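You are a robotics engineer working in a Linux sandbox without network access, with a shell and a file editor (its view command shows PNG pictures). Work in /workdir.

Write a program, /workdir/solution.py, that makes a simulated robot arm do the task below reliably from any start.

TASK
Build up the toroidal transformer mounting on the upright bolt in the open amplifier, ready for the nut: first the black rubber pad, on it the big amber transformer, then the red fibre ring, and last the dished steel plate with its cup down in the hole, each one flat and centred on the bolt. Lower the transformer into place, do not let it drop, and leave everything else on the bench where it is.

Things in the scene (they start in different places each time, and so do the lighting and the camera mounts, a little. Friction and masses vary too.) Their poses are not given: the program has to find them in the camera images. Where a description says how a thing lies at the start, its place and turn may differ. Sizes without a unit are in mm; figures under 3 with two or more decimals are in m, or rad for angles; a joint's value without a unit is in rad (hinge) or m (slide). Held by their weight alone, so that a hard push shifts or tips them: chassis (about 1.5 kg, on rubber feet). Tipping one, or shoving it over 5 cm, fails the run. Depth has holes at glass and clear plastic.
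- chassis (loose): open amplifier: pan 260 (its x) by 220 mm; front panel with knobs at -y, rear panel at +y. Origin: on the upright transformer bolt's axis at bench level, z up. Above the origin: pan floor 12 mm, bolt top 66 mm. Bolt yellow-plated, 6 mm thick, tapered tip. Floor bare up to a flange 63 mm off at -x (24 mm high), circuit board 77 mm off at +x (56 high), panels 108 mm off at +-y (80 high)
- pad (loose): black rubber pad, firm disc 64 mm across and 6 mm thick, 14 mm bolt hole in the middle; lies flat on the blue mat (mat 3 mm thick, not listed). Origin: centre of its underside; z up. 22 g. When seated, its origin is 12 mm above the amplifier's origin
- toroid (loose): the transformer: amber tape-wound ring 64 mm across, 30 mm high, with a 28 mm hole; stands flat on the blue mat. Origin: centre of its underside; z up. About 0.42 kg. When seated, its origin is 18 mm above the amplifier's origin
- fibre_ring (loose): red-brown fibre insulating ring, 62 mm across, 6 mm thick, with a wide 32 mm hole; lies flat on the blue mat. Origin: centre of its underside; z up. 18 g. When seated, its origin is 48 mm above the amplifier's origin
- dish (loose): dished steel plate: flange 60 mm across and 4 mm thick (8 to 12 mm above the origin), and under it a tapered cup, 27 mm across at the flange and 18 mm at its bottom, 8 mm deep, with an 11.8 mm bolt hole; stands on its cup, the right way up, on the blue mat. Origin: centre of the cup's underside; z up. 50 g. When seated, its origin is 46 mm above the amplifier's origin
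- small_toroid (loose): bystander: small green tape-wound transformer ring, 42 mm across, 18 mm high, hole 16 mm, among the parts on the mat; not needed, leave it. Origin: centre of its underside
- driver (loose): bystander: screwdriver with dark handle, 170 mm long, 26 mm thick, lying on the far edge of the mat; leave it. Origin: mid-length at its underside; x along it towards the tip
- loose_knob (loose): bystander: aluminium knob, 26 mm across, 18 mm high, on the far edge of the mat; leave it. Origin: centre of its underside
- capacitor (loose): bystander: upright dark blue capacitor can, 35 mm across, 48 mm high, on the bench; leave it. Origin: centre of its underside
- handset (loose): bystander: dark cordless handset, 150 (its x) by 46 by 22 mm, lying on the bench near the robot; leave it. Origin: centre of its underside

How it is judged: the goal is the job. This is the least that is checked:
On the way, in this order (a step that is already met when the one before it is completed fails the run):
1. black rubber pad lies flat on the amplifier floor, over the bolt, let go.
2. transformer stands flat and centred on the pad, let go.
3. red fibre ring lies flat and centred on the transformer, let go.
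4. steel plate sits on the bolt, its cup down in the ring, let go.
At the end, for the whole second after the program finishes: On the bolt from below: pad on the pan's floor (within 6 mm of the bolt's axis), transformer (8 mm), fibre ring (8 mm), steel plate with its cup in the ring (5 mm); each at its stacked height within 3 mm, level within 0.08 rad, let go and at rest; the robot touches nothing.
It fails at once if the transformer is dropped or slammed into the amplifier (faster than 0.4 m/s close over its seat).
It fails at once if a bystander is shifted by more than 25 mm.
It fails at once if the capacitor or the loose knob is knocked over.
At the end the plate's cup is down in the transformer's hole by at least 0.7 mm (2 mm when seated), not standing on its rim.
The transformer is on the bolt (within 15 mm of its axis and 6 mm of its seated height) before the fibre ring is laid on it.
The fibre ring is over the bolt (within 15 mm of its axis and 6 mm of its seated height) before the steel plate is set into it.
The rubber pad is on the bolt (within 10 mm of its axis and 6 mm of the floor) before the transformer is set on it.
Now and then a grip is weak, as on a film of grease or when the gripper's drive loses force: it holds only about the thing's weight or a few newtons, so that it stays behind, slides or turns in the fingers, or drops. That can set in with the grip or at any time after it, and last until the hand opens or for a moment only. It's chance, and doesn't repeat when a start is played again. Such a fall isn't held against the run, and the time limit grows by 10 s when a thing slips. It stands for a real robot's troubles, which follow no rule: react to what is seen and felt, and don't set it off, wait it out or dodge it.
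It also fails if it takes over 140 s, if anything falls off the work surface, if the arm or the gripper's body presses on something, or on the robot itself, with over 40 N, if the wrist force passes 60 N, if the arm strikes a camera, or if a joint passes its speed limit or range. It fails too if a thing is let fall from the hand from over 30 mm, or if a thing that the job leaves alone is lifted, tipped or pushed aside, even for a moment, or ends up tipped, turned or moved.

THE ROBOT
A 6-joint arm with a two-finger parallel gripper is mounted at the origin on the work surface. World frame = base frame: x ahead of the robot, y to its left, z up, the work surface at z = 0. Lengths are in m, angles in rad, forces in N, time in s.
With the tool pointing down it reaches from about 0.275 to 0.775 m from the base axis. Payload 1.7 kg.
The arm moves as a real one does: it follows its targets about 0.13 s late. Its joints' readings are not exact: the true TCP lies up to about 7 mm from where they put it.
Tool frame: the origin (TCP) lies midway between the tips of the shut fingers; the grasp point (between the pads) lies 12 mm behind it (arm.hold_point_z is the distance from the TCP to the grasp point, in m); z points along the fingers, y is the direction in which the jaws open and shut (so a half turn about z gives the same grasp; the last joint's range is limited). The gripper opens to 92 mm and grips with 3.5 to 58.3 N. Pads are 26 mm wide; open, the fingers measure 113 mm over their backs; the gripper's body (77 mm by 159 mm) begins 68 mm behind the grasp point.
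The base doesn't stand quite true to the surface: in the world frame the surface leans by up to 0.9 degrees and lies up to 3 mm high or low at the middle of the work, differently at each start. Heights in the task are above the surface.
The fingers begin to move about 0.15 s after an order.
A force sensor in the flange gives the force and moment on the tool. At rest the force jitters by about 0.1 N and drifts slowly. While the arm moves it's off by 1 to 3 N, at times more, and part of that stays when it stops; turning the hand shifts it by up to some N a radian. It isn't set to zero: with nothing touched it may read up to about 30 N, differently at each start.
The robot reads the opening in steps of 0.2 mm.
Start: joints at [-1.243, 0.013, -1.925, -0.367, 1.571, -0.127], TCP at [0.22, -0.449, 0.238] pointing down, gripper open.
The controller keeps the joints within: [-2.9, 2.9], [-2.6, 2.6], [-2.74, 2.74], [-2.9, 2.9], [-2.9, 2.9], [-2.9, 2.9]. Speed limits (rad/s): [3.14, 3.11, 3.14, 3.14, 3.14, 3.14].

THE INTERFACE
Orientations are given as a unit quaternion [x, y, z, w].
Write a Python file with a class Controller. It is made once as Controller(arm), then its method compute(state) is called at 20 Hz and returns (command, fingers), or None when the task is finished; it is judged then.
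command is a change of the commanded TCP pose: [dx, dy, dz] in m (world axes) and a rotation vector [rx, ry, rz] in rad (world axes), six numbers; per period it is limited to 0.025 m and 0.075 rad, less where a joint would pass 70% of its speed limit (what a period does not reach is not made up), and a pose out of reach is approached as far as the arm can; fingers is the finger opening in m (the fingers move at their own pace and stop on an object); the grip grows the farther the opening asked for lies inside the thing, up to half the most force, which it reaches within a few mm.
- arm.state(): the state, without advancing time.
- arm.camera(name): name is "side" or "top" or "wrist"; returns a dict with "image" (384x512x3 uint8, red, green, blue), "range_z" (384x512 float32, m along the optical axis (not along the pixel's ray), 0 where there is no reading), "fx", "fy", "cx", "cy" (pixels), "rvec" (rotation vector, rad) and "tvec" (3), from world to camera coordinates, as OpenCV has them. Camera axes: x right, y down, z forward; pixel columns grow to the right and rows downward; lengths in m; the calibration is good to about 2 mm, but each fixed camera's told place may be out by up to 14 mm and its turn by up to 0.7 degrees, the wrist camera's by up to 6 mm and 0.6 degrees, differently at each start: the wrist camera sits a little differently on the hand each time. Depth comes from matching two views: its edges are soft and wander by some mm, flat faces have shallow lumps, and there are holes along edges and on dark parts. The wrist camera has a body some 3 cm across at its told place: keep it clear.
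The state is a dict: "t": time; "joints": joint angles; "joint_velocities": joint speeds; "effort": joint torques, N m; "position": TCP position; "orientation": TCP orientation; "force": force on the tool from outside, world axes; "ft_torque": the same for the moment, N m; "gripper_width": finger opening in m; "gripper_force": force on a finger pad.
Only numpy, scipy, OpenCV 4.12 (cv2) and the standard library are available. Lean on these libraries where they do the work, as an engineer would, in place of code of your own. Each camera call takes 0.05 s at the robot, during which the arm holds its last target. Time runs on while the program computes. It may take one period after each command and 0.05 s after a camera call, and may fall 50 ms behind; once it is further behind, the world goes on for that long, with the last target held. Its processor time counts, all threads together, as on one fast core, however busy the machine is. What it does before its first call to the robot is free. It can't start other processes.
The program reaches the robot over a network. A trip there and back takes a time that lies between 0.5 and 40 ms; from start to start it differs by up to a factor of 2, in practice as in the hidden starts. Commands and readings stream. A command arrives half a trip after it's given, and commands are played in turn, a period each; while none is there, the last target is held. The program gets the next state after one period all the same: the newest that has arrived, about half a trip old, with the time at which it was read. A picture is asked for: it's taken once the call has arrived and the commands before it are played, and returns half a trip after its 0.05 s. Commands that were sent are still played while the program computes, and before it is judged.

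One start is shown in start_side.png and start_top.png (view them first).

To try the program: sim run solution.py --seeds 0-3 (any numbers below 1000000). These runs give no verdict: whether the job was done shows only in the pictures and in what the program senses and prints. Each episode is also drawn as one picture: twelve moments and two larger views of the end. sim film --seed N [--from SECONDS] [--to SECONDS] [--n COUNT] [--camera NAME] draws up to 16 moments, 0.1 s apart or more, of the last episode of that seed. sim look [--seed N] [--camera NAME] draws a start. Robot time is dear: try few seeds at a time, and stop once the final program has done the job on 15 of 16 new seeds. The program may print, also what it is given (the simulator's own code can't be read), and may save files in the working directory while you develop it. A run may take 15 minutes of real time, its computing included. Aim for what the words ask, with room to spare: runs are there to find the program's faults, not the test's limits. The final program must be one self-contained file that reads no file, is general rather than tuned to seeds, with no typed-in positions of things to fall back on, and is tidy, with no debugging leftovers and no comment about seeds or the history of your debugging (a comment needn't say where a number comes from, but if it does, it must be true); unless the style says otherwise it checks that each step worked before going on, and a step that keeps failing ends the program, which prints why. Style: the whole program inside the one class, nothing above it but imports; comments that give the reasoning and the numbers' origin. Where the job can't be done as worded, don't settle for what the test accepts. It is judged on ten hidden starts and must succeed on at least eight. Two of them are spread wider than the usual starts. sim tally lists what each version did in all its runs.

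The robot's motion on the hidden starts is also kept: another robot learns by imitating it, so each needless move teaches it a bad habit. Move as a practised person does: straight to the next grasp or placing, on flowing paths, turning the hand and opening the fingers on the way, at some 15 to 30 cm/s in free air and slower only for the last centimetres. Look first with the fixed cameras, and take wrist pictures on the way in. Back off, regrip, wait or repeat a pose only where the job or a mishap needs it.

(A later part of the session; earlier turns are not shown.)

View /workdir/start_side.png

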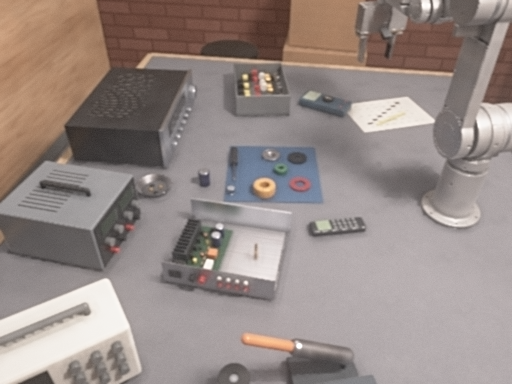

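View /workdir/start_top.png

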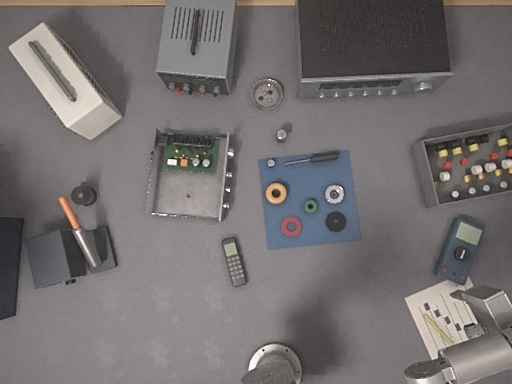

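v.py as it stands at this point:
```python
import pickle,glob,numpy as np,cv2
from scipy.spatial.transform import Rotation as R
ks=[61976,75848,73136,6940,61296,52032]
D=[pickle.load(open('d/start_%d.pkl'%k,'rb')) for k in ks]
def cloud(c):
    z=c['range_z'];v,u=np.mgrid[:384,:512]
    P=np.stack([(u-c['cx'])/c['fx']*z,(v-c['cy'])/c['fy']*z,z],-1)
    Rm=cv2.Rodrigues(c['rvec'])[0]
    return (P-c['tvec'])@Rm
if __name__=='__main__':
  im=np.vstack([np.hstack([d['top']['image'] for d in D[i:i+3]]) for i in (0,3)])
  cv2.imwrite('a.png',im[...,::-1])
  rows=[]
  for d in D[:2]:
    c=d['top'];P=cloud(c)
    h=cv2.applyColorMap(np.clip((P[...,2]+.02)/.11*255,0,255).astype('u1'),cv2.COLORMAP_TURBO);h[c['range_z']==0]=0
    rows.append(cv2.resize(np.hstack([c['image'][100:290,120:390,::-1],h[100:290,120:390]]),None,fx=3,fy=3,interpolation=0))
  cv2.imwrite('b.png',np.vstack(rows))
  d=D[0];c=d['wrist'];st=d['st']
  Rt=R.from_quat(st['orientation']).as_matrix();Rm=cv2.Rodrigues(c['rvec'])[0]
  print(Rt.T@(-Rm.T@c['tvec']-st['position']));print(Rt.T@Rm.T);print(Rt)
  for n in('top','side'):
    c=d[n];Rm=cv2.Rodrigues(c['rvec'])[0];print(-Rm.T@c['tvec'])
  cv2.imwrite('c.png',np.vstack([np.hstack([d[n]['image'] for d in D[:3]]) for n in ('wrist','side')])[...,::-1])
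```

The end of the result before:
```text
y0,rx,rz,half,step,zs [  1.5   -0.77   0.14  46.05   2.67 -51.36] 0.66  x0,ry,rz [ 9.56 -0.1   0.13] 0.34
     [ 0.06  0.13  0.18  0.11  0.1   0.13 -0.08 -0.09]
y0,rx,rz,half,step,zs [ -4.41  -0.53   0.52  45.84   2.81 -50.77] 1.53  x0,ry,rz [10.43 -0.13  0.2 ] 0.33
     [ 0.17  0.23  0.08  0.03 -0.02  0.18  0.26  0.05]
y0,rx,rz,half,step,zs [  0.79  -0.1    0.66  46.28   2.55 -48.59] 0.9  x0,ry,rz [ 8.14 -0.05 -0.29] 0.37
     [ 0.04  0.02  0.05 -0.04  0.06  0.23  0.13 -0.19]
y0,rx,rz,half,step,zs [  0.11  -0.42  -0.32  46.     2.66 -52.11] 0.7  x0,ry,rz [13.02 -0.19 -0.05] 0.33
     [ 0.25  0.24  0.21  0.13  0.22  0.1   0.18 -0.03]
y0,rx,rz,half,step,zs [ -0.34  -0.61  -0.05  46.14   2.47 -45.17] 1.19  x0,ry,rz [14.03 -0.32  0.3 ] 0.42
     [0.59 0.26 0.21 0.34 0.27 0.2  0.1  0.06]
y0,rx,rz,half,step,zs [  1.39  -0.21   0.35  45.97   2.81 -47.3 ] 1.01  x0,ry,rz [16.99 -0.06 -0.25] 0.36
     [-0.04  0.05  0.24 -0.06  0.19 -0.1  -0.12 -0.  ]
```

```bash
cd /workdir; cat > v4.py <<'E'
from v import *
import time
np.set_printoptions(precision=3,suppress=True,linewidth=200)
def plane(P,tols):
    A=np.c_[P[:,:2],np.ones(len(P))];co=np.array([0,0,np.median(P[:,2])])
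    for t in tols:
        m=abs(A@co-P[:,2])<t
        co=np.linalg.lstsq(A[m],P[m,2],rcond=None)[0]
    return co
def ring(img,r0,r1):
    n=int(r1+1);y,x=np.mgrid[-n:n+1,-n:n+1];r=np.hypot(x,y)
    k=(np.clip(r1-r+.5,0,1)*np.clip(r-r0+.5+(r0==0),0,1)).astype('f4')
    return cv2.filter2D(img.astype('f4'),-1,k/k.sum())
def survey(c):
    c=dict(c);z=c['range_z'];c['range_z']=np.where(z>0,z,cv2.dilate(z,np.ones((5,5))))
    P=cloud(c);r=np.hypot(P[...,0],P[...,1]);reach=(r>.25)&(r<.8)&(P[...,0]>.1)&(c['range_z']>0)
    co=plane(P[reach][::7],(.03,.015,.008,.004,.003,.003));h=P[...,2]-P[...,0]*co[0]-P[...,1]*co[1]-co[2]
    px=np.median(z[reach])/c['fx']
    im=c['image'].astype('f4');ref=np.median(im[reach&(abs(h)<.003)],0);im=im/ref
    r,g,b=im.transpose(2,0,1);s=r+g+b+1e-3
    blue=((b-r)/s>.07)&(abs(h)<.01)&reach
    n,l,stt,_=cv2.connectedComponentsWithStats(blue.astype('u1'));k=1+np.argmax(stt[1:,4])
    mat=np.zeros(h.shape,'u1');cv2.fillConvexPoly(mat,cv2.convexHull(cv2.findNonZero((l==k).astype('u1'))),1)
    cl={'pad':(s<2.0)&(abs(r-b)/s<.07)&(abs(g-r)/s<.06)&(h<.016),'toroid':((r-b)/s>.12)&((g-b)/s>.05)&(h>.012),'ring':((r-g)/s>.1)&((g-b)/s<.05)&(h<.016)}
    cl['dish']=(abs(r-b)/s<.06)&(abs(g-r)/s<.06)&(h>.007)&(h<.022)&(s>2)
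    out={}
    for k,m in cl.items():
        sc=(ring(m,.017/px,.029/px)-ring(m,.037/px,.045/px))*mat
        v,u=np.unravel_index(sc.argmax(),sc.shape);out[k]=(u,v,sc.max(),P[v,u])
    fl=ring(abs(h-.012)<.005,.02/px,.05/px)
    bump=ring(h,0,.006/px)-ring(h,.014/px,.024/px)
    sc=bump*(fl>.75)*reach;v,u=np.unravel_index(sc.argmax(),sc.shape);out['bolt']=(u,v,sc.max()*1000,P[v,u],fl[v,u])
    return out,im,h
if __name__=='__main__':
  ims=[]
  for d in D:
    t=time.time();o,im,h=survey(d['top']);print(time.time()-t)
    I=d['top']['image'][...,::-1].copy()
    for k,x in o.items(): print('  ',k,*x[2:],im[x[1],x[0]+7],h[x[1],x[0]+7].round(4));cv2.putText(I,k[0],(x[0]+10,x[1]),0,.5,(0,255,255));cv2.circle(I,x[:2],1,(0,0,255))
    ims.append(I)
  cv2.imwrite('a.png',np.vstack([np.hstack(ims[:3]),np.hstack(ims[3:])]))
E
python3 v4.py
cat > ex1.py <<'E'
import numpy as np,cv2,pickle
from scipy.spatial.transform import Rotation as R
E
python3 - <<'E' >> /workdir/ex1.py
import re
v=open('/workdir/v.py').read();print(v[v.index('def cloud'):v.index("if __name__")])
v=open('/workdir/v4.py').read();print(v[v.index('def plane'):v.index("if __name__")])
E
cat >> ex1.py <<'E'
class Controller:
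    def __init__(s,arm): s.arm=arm;s.g=s.run();s.log=[];s.pics=[];s.w=.092
    def compute(s,st):
        s.st=st
        try: c=next(s.g)
        except StopIteration:
            pickle.dump((s.log,s.pics),open('d/ex1_%d.pkl'%s.key,'wb'));return None
        s.log.append((st,s.p.copy(),s.yaw,s.w));return c,s.w
    def pic(s,tag,n='wrist'):
        c=s.arm.camera(n);c['tag']=tag;c['st']=s.st;c['st2']=s.arm.state();s.pics.append(c);return c
    def to(s,p,yaw):
        d=np.r_[p-s.p,0,0,yaw-s.yaw];s.p=np.array(p);s.yaw=yaw;return d
    def go(s,p,yaw,v=.25,pics=()):
        p0,y0=s.p.copy(),s.yaw;n=int(max(np.linalg.norm(p-p0)/v*1.5,abs(yaw-y0)*1.5/1.2,.4)*20)
        for i in range(1,n+1):
            u=i/n;u=u*u*(3-2*u)
            if i in [int(f*n) for f in pics]: s.pic('moving')
            yield s.to(p0+(p-p0)*u,y0+(yaw-y0)*u)
    def wait(s,n):
        for i in range(n): yield np.zeros(6)
    def run(s):
        s.p=s.st['position'].copy();M=R.from_quat(s.st['orientation']).as_matrix();s.yaw=np.arctan2(M[1,0],M[0,0])
        c=s.pic('top','top');s.key=abs(hash(float(c['tvec'][0])))%100000;s.pic('start')
        o=survey(c)[0];c['o']=o
        b=o['bolt'][3];yaw=np.sign(b[1])*.7
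        for k in('pad','toroid','ring','dish'):
            yield from s.go(np.r_[o[k][3][:2],.15 if k=='pad' else .09],yaw,pics=(.6,));yield from s.wait(6);s.pic(k)
        yield from s.go(np.r_[s.p[:2],.13],yaw)
        d=b[:2]-s.p[:2];d/=np.linalg.norm(d)
        yield from s.go(np.r_[b[:2]-d*.06,.12],yaw,pics=(.6,.8));yield from s.wait(6);s.pic('bolt')
        yield from s.go(np.r_[b[:2],.11],yaw,pics=(.7,));yield from s.wait(6);s.pic('bolt')
        yield from s.go(np.r_[.29,b[1]*.5,.11],yaw)
        yield from s.go(np.r_[s.p[:2],.06],yaw);yield from s.wait(6);s.pic('bench')
        yield from s.go(np.r_[s.p[:2],.02],yaw,.1);yield from s.wait(8);s.pic('bench')
        f0=s.st['force'][2]
        while s.st['force'][2]-f0<5: yield s.to(s.p-[0,0,.0005],yaw)
        yield from s.wait(6);s.pic('touch')
        yield from s.go(s.p+[0,0,.02],yaw);s.w=.064;yield from s.wait(12);s.pic('w64')
E
sim run ex1.py --seeds 0-3
```

View /workdir/a.png

```text
0.12641382217407227
   pad 0.9648194 [0.549 0.082 0.01 ] [0.566 0.571 0.556] 0.0087
   toroid 0.99956286 [0.675 0.196 0.009] [1.929 1.545 1.06 ] 0.0312
   ring 0.9804853 [0.636 0.035 0.01 ] [1.31  0.759 0.761] 0.0054
   dish 0.71155024 [0.722 0.081 0.008] [1.336 1.33  1.299] 0.0057
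   bolt 19.445684 [ 0.45  -0.219  0.044] 0.9454542 [1.628 1.607 1.556] 0.0132
0.10671091079711914
   pad 0.90781254 [ 0.655 -0.174 -0.004] [0.489 0.488 0.462] 0.006
   toroid 0.99670804 [ 0.563 -0.228 -0.006] [1.656 1.299 0.833] 0.0273
   ring 0.96336913 [ 0.62  -0.046 -0.001] [1.198 0.709 0.697] 0.0079
   dish 0.93362206 [ 0.482 -0.097 -0.003] [1.42  1.449 1.402] 0.0145
   bolt 15.124144 [0.564 0.343 0.03 ] 0.94236 [1.137 1.15  1.098] 0.0101
0.10180306434631348
   pad 0.87006325 [0.578 0.238 0.015] [0.458 0.456 0.44 ] 0.0076
   toroid 0.99567366 [0.487 0.391 0.016] [1.847 1.535 1.095] 0.0288
   ring 0.98600996 [0.472 0.221 0.009] [1.364 0.833 0.828] 0.0054
   dish 0.94388145 [0.407 0.341 0.013] [1.864 1.868 1.81 ] 0.0109
   bolt 10.236238 [ 0.5   -0.097  0.032] 0.95781577 [1.076 1.053 1.017] 0.0132
0.09494900703430176
   pad 0.89990264 [ 0.392 -0.25   0.007] [0.405 0.4   0.408] 0.0091
   toroid 0.9867339 [ 0.462 -0.118  0.007] [1.69  1.328 0.928] 0.0304
   ring 0.9985574 [ 0.549 -0.155  0.012] [1.151 0.64  0.672] 0.0072
   dish 0.97229356 [ 0.471 -0.281  0.014] [1.175 1.12  1.144] 0.0096
   bolt 13.02363 [0.412 0.265 0.038] 0.94319487 [1.381 1.312 1.328] 0.0112
0.10085487365722656
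   pad 0.91381526 [ 0.514  0.381 -0.002] [0.488 0.487 0.476] 0.0088
   toroid 0.9902285 [ 0.37   0.387 -0.001] [1.74  1.37  0.855] 0.0306
   ring 0.9945788 [ 0.511  0.258 -0.008] [1.114 0.655 0.645] 0.0076
   dish 0.92332023 [0.342 0.264 0.004] [1.26  1.252 1.266] 0.0164
   bolt 6.814815 [ 0.478 -0.122  0.005] 0.9459794 [1.252 1.21  1.218] 0.0098
0.0948784351348877
   pad 0.8483257 [ 0.569 -0.185 -0.005] [0.416 0.421 0.416] 0.0015
   toroid 0.99289256 [ 0.456 -0.185 -0.005] [1.648 1.306 0.856] 0.037
   ring 0.9906188 [ 0.48  -0.348 -0.006] [1.128 0.645 0.648] 0.0064
   dish 0.83601785 [ 0.597 -0.31  -0.009] [1.04  1.025 1.048] 0.0083
   bolt 10.305942 [0.462 0.213 0.038] 0.964949 [1.344 1.298 1.296] 0.0119
seed 0: ran (18.95 s, 0.17 s of it while the program computed)
  peaks (forces smoothed over 0.04 s; joint_speed as a share of its limit): {'wrist_N': 13.34, 'joint_speed': 0.42}
seed 1: ran (20.64 s, 0.12 s of it while the program computed)
  peaks (forces smoothed over 0.04 s; joint_speed as a share of its limit): {'wrist_N': 35.68, 'joint_speed': 0.39}
seed 2: ran (23.88 s, 0.09 s of it while the program computed)
  peaks (forces smoothed over 0.04 s; joint_speed as a share of its limit): {'wrist_N': 43.43, 'joint_speed': 0.4}
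seed 3: ran (20.38 s, 0.12 s of it while the program computed)
  peaks (forces smoothed over 0.04 s; joint_speed as a share of its limit): {'wrist_N': 29.56, 'joint_speed': 0.41}
seed 0 drawn, picture: /workdir/pics/film_10_0.png
seed 1 drawn, picture: /workdir/pics/film_10_1.png
seed 2 drawn, picture: /workdir/pics/film_10_2.png
seed 3 drawn, picture: /workdir/pics/film_10_3.png
4 run
```

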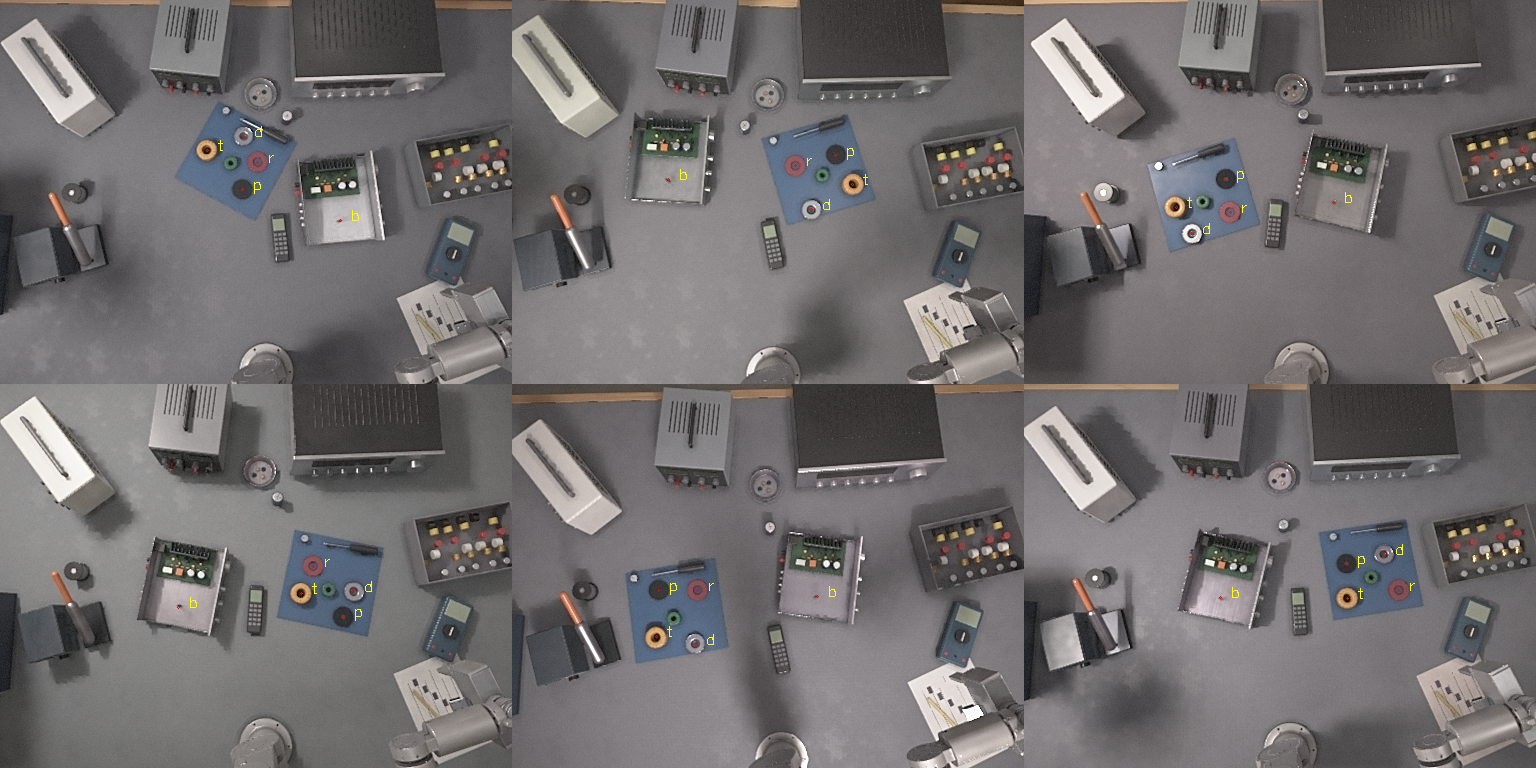

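```bash
cd /workdir; cat > v5.py <<'E'
from v import *
np.set_printoptions(precision=2,suppress=True,linewidth=200)
E=[pickle.load(open('d/ex1_%d.pkl'%k,'rb')) for k in ks[:4]]
if __name__=='__main__':
  for log,pics in E:
    print([p['tag'] for p in pics])
    i=np.argmin([l[1][2] for l in log])
    for st,p,y,w in log[i-9:i+9]: print(round(st['t'],3),p*1000,(st['position']-p)*1000,st['force']-log[i-15][0]['force'])
    print([round(l[0]['gripper_width']*1000,1) for l in log[-12:]])
    F=np.array([l[0]['force'] for l in log[:i-15]]);print('F',(F-F[0])[::12,2])
    for c in pics[2:]:
        Rm=cv2.Rodrigues(c['rvec'])[0];o=-Rm.T@c['tvec']
        print(c['tag'],round(c['st2']['t']-c['st']['t'],3),*[1000*(R.from_quat(s['orientation']).inv().apply(o-s['position'])) for s in (c['st'],c['st2'])])
  for nm,j in (('a',0),('b',2)):
    pics=E[j][1][2:];ims=[p['image'][...,::-1] for p in pics if p['tag'] in('pad','toroid','ring','dish','bolt')]+[pics[i]['image'][...,::-1] for i in (0,8,9)]
    for p in [p for p in pics if p['tag'] in('dish','bolt')]:
        h=cv2.applyColorMap(np.clip((cloud(p)[...,2]+.015)/.07*255,0,255).astype('u1'),cv2.COLORMAP_TURBO);h[p['range_z']==0]=0;ims.append(h)
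    cv2.imwrite(nm+'.png',np.vstack([np.hstack(ims[i:i+3]) for i in (0,3,6,9)]))
E
python3 v5.py
```

View /workdir/a.png

View /workdir/b.png

```text
['top', 'start', 'moving', 'pad', 'moving', 'toroid', 'moving', 'ring', 'moving', 'dish', 'moving', 'moving', 'bolt', 'moving', 'bolt', 'bench', 'bench', 'touch', 'w64']
15.608 [ 290.   -109.38   16.  ] [16.04 -6.16  9.2 ] [ 0.79  0.2  -0.04]
15.658 [ 290.   -109.38   15.5 ] [15.87 -6.05  8.99] [ 1.5   0.4  -0.78]
15.708 [ 290.   -109.38   15.  ] [15.77 -5.98  8.88] [1.44 0.9  0.37]
15.758 [ 290.   -109.38   14.5 ] [15.69 -5.92  8.82] [ 1.37  0.74 -0.11]
15.808 [ 290.   -109.38   14.  ] [15.64 -5.9   8.8 ] [ 0.49  0.29 -0.24]
15.858 [ 290.   -109.38   13.5 ] [15.59 -5.87  8.77] [ 0.06  0.53 -0.1 ]
15.908 [ 290.   -109.38   13.  ] [15.53 -5.83  8.75] [ 0.    1.11 -0.21]
15.958 [ 290.   -109.38   12.5 ] [15.47 -5.8   8.73] [ 0.36  0.89 -0.06]
16.008 [ 290.   -109.38   12.  ] [15.44 -5.78  8.73] [0.12 0.86 2.11]
16.058 [ 290.   -109.38   11.5 ] [15.55 -5.85  8.9 ] [-0.49  0.56  4.59]
16.108 [ 290.   -109.38   11.5 ] [15.68 -5.93  8.57] [-2.14  0.41  7.42]
16.158 [ 290.   -109.38   11.5 ] [15.92 -6.07  8.3 ] [-2.41  0.47  9.15]
16.208 [ 290.   -109.38   11.5 ] [16.24 -6.26  8.08] [-2.85 -0.2  11.11]
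16.258 [ 290.   -109.38   11.5 ] [16.45 -6.39  7.87] [-3.19 -0.18 13.15]
16.308 [ 290.   -109.38   11.5 ] [16.54 -6.46  7.74] [-3.5  -0.6  13.39]
16.358 [ 290.   -109.38   11.5 ] [16.57 -6.46  7.7 ] [-3.31 -0.04 12.95]
16.408 [ 290.   -109.38   12.36] [16.58 -6.47  6.85] [-3.53 -0.14 12.61]
16.542 [ 290.   -109.38   14.62] [16.58 -6.48  4.59] [-3.47 -0.15 12.36]
[92.0, 92.0, 92.0, 92.0, 91.0, 82.9, 72.1, 66.9, 64.9, 64.5, 64.2, 64.0]
F [ 0.   -0.15 -0.71 -0.54 -0.73 -0.46 -0.83 -0.14 -1.09 -0.22 -0.19 -0.77 -0.27 -1.18 -0.32 -0.6   0.3  -0.81 -0.78  0.29 -0.11 -0.89 -0.  ]
moving 0.083 [  63.21  -19.33 -160.23] [  69.74    0.92 -163.15]
pad 0.083 [  65.95  -11.24 -161.53] [  65.94  -11.21 -161.48]
moving 0.083 [  66.98  -18.82 -158.77] [  64.35    0.43 -165.86]
toroid 0.083 [  65.92  -11.23 -161.46] [  65.95  -11.24 -161.55]
moving 0.083 [  69.61   -3.93 -161.58] [  60.28  -22.55 -161.45]
ring 0.083 [  65.93  -11.23 -161.49] [  65.99  -11.25 -161.6 ]
moving 0.083 [  68.46  -15.72 -162.24] [  61.66   -2.16 -160.73]
dish 0.083 [  65.68  -11.46 -161.39] [  66.34  -10.89 -161.67]
moving 0.083 [  65.63   -2.88 -161.27] [  66.4   -23.75 -161.85]
moving 0.083 [  65.69   -4.03 -161.45] [  66.27  -21.61 -161.63]
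bolt 0.083 [  65.95  -11.22 -161.53] [  65.94  -11.23 -161.52]
moving 0.083 [  65.87   -7.54 -161.  ] [  66.27  -19.2  -162.88]
bolt 0.083 [  65.95  -11.24 -161.54] [  65.94  -11.22 -161.51]
bench 0.083 [  65.96  -11.37 -161.88] [  65.95  -11.06 -161.17]
bench 0.083 [  65.91  -11.23 -161.52] [  66.01  -11.24 -161.57]
touch 0.083 [  65.95  -11.22 -161.53] [  65.95  -11.22 -161.51]
w64 0.083 [  65.96  -11.23 -161.65] [  65.94  -11.24 -161.38]
['top', 'start', 'moving', 'pad', 'moving', 'toroid', 'moving', 'ring', 'moving', 'dish', 'moving', 'moving', 'bolt', 'moving', 'bolt', 'bench', 'bench', 'touch', 'w64']
17.358 [290.   171.26   3.  ] [ 0.09 -0.22  2.55] [ 0.66  0.2  -0.74]
17.408 [290.   171.26   2.5 ] [ 0.09 -0.22  2.55] [ 0.1   0.17 -0.75]
17.458 [290.   171.26   2.  ] [ 0.09 -0.21  2.54] [ 0.46  0.32 -0.05]
17.508 [290.   171.26   1.5 ] [ 0.08 -0.22  2.54] [ 0.37  0.11 -0.84]
17.558 [290.   171.26   1.  ] [ 0.07 -0.22  2.54] [-0.09  0.45 -0.45]
17.608 [290.   171.26   0.5 ] [ 0.07 -0.23  2.54] [-0.11  0.54 -0.3 ]
17.658 [290.   171.26  -0.  ] [ 0.09 -0.22  2.56] [-0.23  0.37 -0.71]
17.708 [290.   171.26  -0.5 ] [ 0.07 -0.23  2.54] [ 0.05  0.76 -0.88]
17.758 [290.   171.26  -1.  ] [ 0.09 -0.21  2.55] [ 0.14  0.94 -0.48]
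17.808 [290.   171.26  -1.5 ] [ 0.07 -0.22  2.53] [0.09 0.78 0.14]
17.858 [290.   171.26  -1.5 ] [ 0.11 -0.21  2.08] [-0.38  0.36  4.04]
17.908 [290.   171.26  -1.5 ] [ 0.25 -0.08  1.84] [-5.25 -3.72 14.  ]
17.958 [290.   171.26  -1.5 ] [ 0.38 -0.    1.66] [-10.33  -7.26  23.06]
18.008 [290.   171.26  -1.5 ] [0.46 0.07 1.55] [-13.7   -9.49  29.83]
18.058 [290.   171.26  -1.5 ] [0.49 0.1  1.49] [-14.61 -10.02  31.38]
18.108 [290.   171.26  -1.5 ] [0.51 0.1  1.49] [-14.75  -9.82  30.59]
18.158 [290.   171.26  -0.64] [0.51 0.09 0.64] [-14.81 -10.19  30.44]
18.292 [290.   171.26   1.62] [ 0.49  0.07 -1.64] [-14.81 -10.08  30.45]
[92.0, 92.0, 92.0, 92.0, 91.0, 82.9, 72.1, 66.9, 64.9, 64.5, 64.2, 64.0]
F [ 0.   -0.48 -0.64 -0.29  0.73 -0.23  0.39 -0.59  0.11  0.6   0.66  0.02 -1.28 -0.67  0.27  0.42 -0.33  0.42  0.2   0.75 -0.07 -0.28  0.32 -0.77 -0.3   0.21]
moving 0.083 [  71.97  -18.38 -160.13] [  56.34   -1.29 -163.61]
pad 0.083 [  65.97  -11.23 -161.55] [  65.95  -11.27 -161.44]
moving 0.083 [  59.8   -12.39 -157.76] [  76.06   -9.44 -167.34]
toroid 0.083 [  65.79  -11.11 -161.92] [  66.17  -11.41 -161.08]
moving 0.083 [  72.84  -16.   -161.55] [  55.44   -4.03 -160.97]
ring 0.083 [  65.96  -11.24 -161.5 ] [  65.92  -11.25 -161.48]
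moving 0.075 [  58.51  -13.88 -161.67] [  75.65   -7.77 -161.4 ]
dish 0.083 [  65.82  -11.1  -161.59] [  66.16  -11.34 -161.48]
moving 0.083 [  72.45  -16.57 -161.32] [  56.25   -3.25 -161.83]
moving 0.083 [  71.39  -15.76 -161.23] [  58.08   -4.71 -161.83]
bolt 0.083 [  65.95  -11.23 -161.52] [  65.91  -11.26 -161.44]
moving 0.083 [  68.81  -13.55 -161.17] [  59.83   -6.32 -162.42]
bolt 0.083 [  65.95  -11.2  -161.49] [  65.95  -11.25 -161.54]
bench 0.083 [  65.99  -11.15 -161.84] [  65.9   -11.37 -161.15]
bench 0.083 [  65.96  -11.23 -161.56] [  65.89  -11.24 -161.46]
touch 0.083 [  65.95  -11.24 -161.51] [  65.95  -11.22 -161.51]
w64 0.083 [  65.95  -11.22 -161.63] [  65.96  -11.24 -161.42]
['top', 'start', 'moving', 'pad', 'moving', 'toroid', 'moving', 'ring', 'moving', 'dish', 'moving', 'moving', 'bolt', 'moving', 'bolt', 'bench', 'bench', 'touch', 'w64']
20.6 [290.   -48.36 -18.5 ] [29.62 -5.22 18.91] [0.49 0.2  0.03]
20.65 [290.   -48.36 -19.  ] [29.63 -5.23 18.92] [0.38 0.38 0.05]
20.7 [290.   -48.36 -19.5 ] [29.61 -5.22 18.9 ] [0.62 0.29 0.06]
20.75 [290.   -48.36 -20.  ] [29.6  -5.22 18.91] [0.11 0.27 0.09]
20.8 [290.   -48.36 -20.5 ] [29.62 -5.22 18.91] [ 0.32 -0.07  0.26]
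20.85 [290.   -48.36 -21.  ] [29.61 -5.21 18.9 ] [ 0.23 -0.11  0.1 ]
20.9 [290.   -48.36 -21.5 ] [29.6  -5.22 18.9 ] [-0.   -0.34  0.46]
20.95 [290.   -48.36 -22.  ] [29.61 -5.23 18.9 ] [0.33 0.2  0.11]
21.0 [290.   -48.36 -22.5 ] [29.62 -5.23 18.91] [0.45 0.56 0.38]
21.05 [290.   -48.36 -23.  ] [29.66 -5.23 18.96] [-1.34  1.42  4.45]
21.1 [290.   -48.36 -23.  ] [29.83 -5.23 18.73] [-8.39  1.58 14.56]
21.15 [290.   -48.36 -23.  ] [29.97 -5.24 18.55] [-14.96   1.14  23.44]
21.2 [290.   -48.36 -23.  ] [30.11 -5.25 18.38] [-21.02   1.77  32.03]
21.25 [290.   -48.36 -23.  ] [30.22 -5.24 18.26] [-23.29   2.02  36.41]
21.3 [290.   -48.36 -23.  ] [30.28 -5.26 18.2 ] [-23.89   2.32  37.2 ]
21.35 [290.   -48.36 -23.  ] [30.31 -5.27 18.2 ] [-23.35   2.13  36.48]
21.4 [290.   -48.36 -22.14] [30.28 -5.25 17.33] [-23.14   2.01  36.12]
21.533 [290.   -48.36 -19.88] [30.29 -5.25 15.06] [-23.13   2.11  36.21]
[92.0, 92.0, 92.0, 92.0, 91.0, 82.9, 72.1, 66.9, 64.9, 64.5, 64.2, 64.0]
F [ 0.    0.4  -0.68 -0.33  0.    0.27  0.49  1.22 -0.28 -0.01 -0.41  0.46 -1.02 -0.24 -1.21 -2.25 -0.69  0.44  0.6   0.04 -0.56 -0.39  0.56  0.23  0.15  0.08 -0.04  0.2   1.2   0.26  0.01 -0.22]
moving 0.083 [  62.71  -19.08 -160.59] [  70.64    0.53 -162.93]
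pad 0.083 [  65.95  -11.24 -161.54] [  65.93  -11.2  -161.46]
moving 0.075 [  58.57  -13.78 -158.9 ] [  75.33   -7.98 -164.85]
toroid 0.083 [  65.95  -11.23 -161.52] [  65.93  -11.24 -161.53]
moving 0.083 [  70.62   -4.54 -161.56] [  58.81  -21.49 -161.49]
ring 0.075 [  65.95  -11.19 -161.47] [  65.93  -11.34 -161.65]
moving 0.083 [  58.96  -13.93 -161.52] [  77.08   -7.13 -161.51]
dish 0.083 [  65.94  -11.25 -161.43] [  65.91  -11.19 -161.58]
moving 0.075 [  72.57   -6.07 -161.33] [  57.68  -17.68 -161.77]
moving 0.083 [  71.5    -6.87 -161.28] [  57.87  -17.47 -161.77]
bolt 0.083 [  65.97  -11.21 -161.51] [  65.95  -11.24 -161.54]
moving 0.075 [  68.8    -8.97 -160.75] [  60.88  -15.19 -162.68]
bolt 0.083 [  65.94  -11.24 -161.54] [  65.93  -11.22 -161.47]
bench 0.083 [  65.89  -11.43 -161.95] [  66.02  -10.99 -161.05]
bench 0.083 [  65.94  -11.23 -161.53] [  65.95  -11.23 -161.51]
touch 0.083 [  65.95  -11.23 -161.52] [  65.94  -11.22 -161.52]
w64 0.083 [  65.94  -11.23 -161.64] [  65.94  -11.22 -161.37]
['top', 'start', 'moving', 'pad', 'moving', 'toroid', 'moving', 'ring', 'moving', 'dish', 'moving', 'moving', 'bolt', 'moving', 'bolt', 'bench', 'bench', 'touch', 'w64']
17.092 [290.   132.43  -8.  ] [9.01 3.84 5.25] [0.96 0.5  0.67]
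17.142 [290.   132.43  -8.5 ] [9.02 3.84 5.26] [1.06 0.76 0.19]
17.192 [290.   132.43  -9.  ] [9.01 3.85 5.25] [1.17 0.65 0.71]
17.242 [290.   132.43  -9.5 ] [9.   3.85 5.25] [1.01 0.29 0.33]
17.292 [290.   132.43 -10.  ] [9.   3.83 5.25] [1.11 0.19 0.39]
17.342 [290.   132.43 -10.5 ] [9.02 3.84 5.26] [0.6  0.57 0.61]
17.392 [290.   132.43 -11.  ] [9.01 3.84 5.25] [0.23 0.54 0.6 ]
17.442 [290.   132.43 -11.5 ] [9.02 3.85 5.26] [0.3  0.47 0.66]
17.492 [290.   132.43 -12.  ] [9.03 3.83 5.26] [0.56 0.46 0.09]
17.542 [290.   132.43 -12.5 ] [9.01 3.84 5.26] [ 0.63  0.22 -0.04]
17.592 [290.   132.43 -12.5 ] [9.08 3.84 4.81] [-1.03  0.16  4.95]
17.642 [290.   132.43 -12.5 ] [9.24 3.88 4.61] [-7.11 -0.51 13.76]
17.692 [290.   132.43 -12.5 ] [9.36 3.91 4.45] [-11.56  -1.11  21.04]
17.742 [290.   132.43 -12.5 ] [9.46 3.92 4.34] [-14.04  -0.84  25.29]
17.792 [290.   132.43 -12.5 ] [9.51 3.92 4.28] [-14.51  -0.83  26.19]
17.842 [290.   132.43 -12.5 ] [9.49 3.91 4.26] [-14.22  -1.1   25.72]
17.892 [290.   132.43 -11.64] [9.51 3.92 3.41] [-14.3   -1.3   25.72]
18.025 [290.   132.43  -9.38] [9.48 3.91 1.13] [-14.14  -1.12  25.59]
[92.0, 92.0, 92.0, 92.0, 91.0, 82.9, 72.1, 66.9, 64.9, 64.5, 64.2, 64.0]
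F [ 0.   -1.16 -0.62 -0.47 -0.41 -0.12 -0.97 -0.95 -0.51 -0.94 -1.38 -1.63 -0.62 -1.12 -0.41 -0.69 -0.71 -1.18  0.42  0.92 -0.69 -0.49 -0.45  0.1   0.02 -0.38]
moving 0.092 [  68.29  -18.98 -160.23] [  60.69    1.49 -163.83]
pad 0.083 [  65.96  -11.23 -161.48] [  65.94  -11.24 -161.59]
moving 0.083 [  72.76  -14.   -158.56] [  55.41   -6.93 -166.11]
toroid 0.083 [  65.98  -11.2  -161.59] [  65.92  -11.28 -161.47]
moving 0.083 [  68.4    -6.63 -161.72] [  61.36  -19.87 -161.35]
ring 0.092 [  65.77  -11.12 -161.44] [  66.3   -11.47 -161.64]
moving 0.083 [  58.36   -8.71 -161.65] [  77.77  -15.17 -161.41]
dish 0.083 [  65.93  -11.25 -161.53] [  65.95  -11.21 -161.49]
moving 0.083 [  70.62  -18.21 -161.36] [  58.99   -0.84 -161.74]
moving 0.083 [  69.69  -16.72 -161.41] [  60.57   -3.27 -161.71]
bolt 0.092 [  65.94  -11.21 -161.52] [  65.93  -11.24 -161.51]
moving 0.083 [  67.95  -14.33 -160.72] [  61.55   -4.7  -162.79]
bolt 0.083 [  65.95  -11.22 -161.54] [  65.93  -11.25 -161.49]
bench 0.083 [  66.01  -11.2  -161.94] [  65.95  -11.24 -161.17]
bench 0.083 [  65.96  -11.27 -161.54] [  65.94  -11.21 -161.5 ]
touch 0.083 [  65.94  -11.23 -161.51] [  65.94  -11.24 -161.52]
w64 0.092 [  65.95  -11.23 -161.65] [  65.94  -11.23 -161.39]
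```

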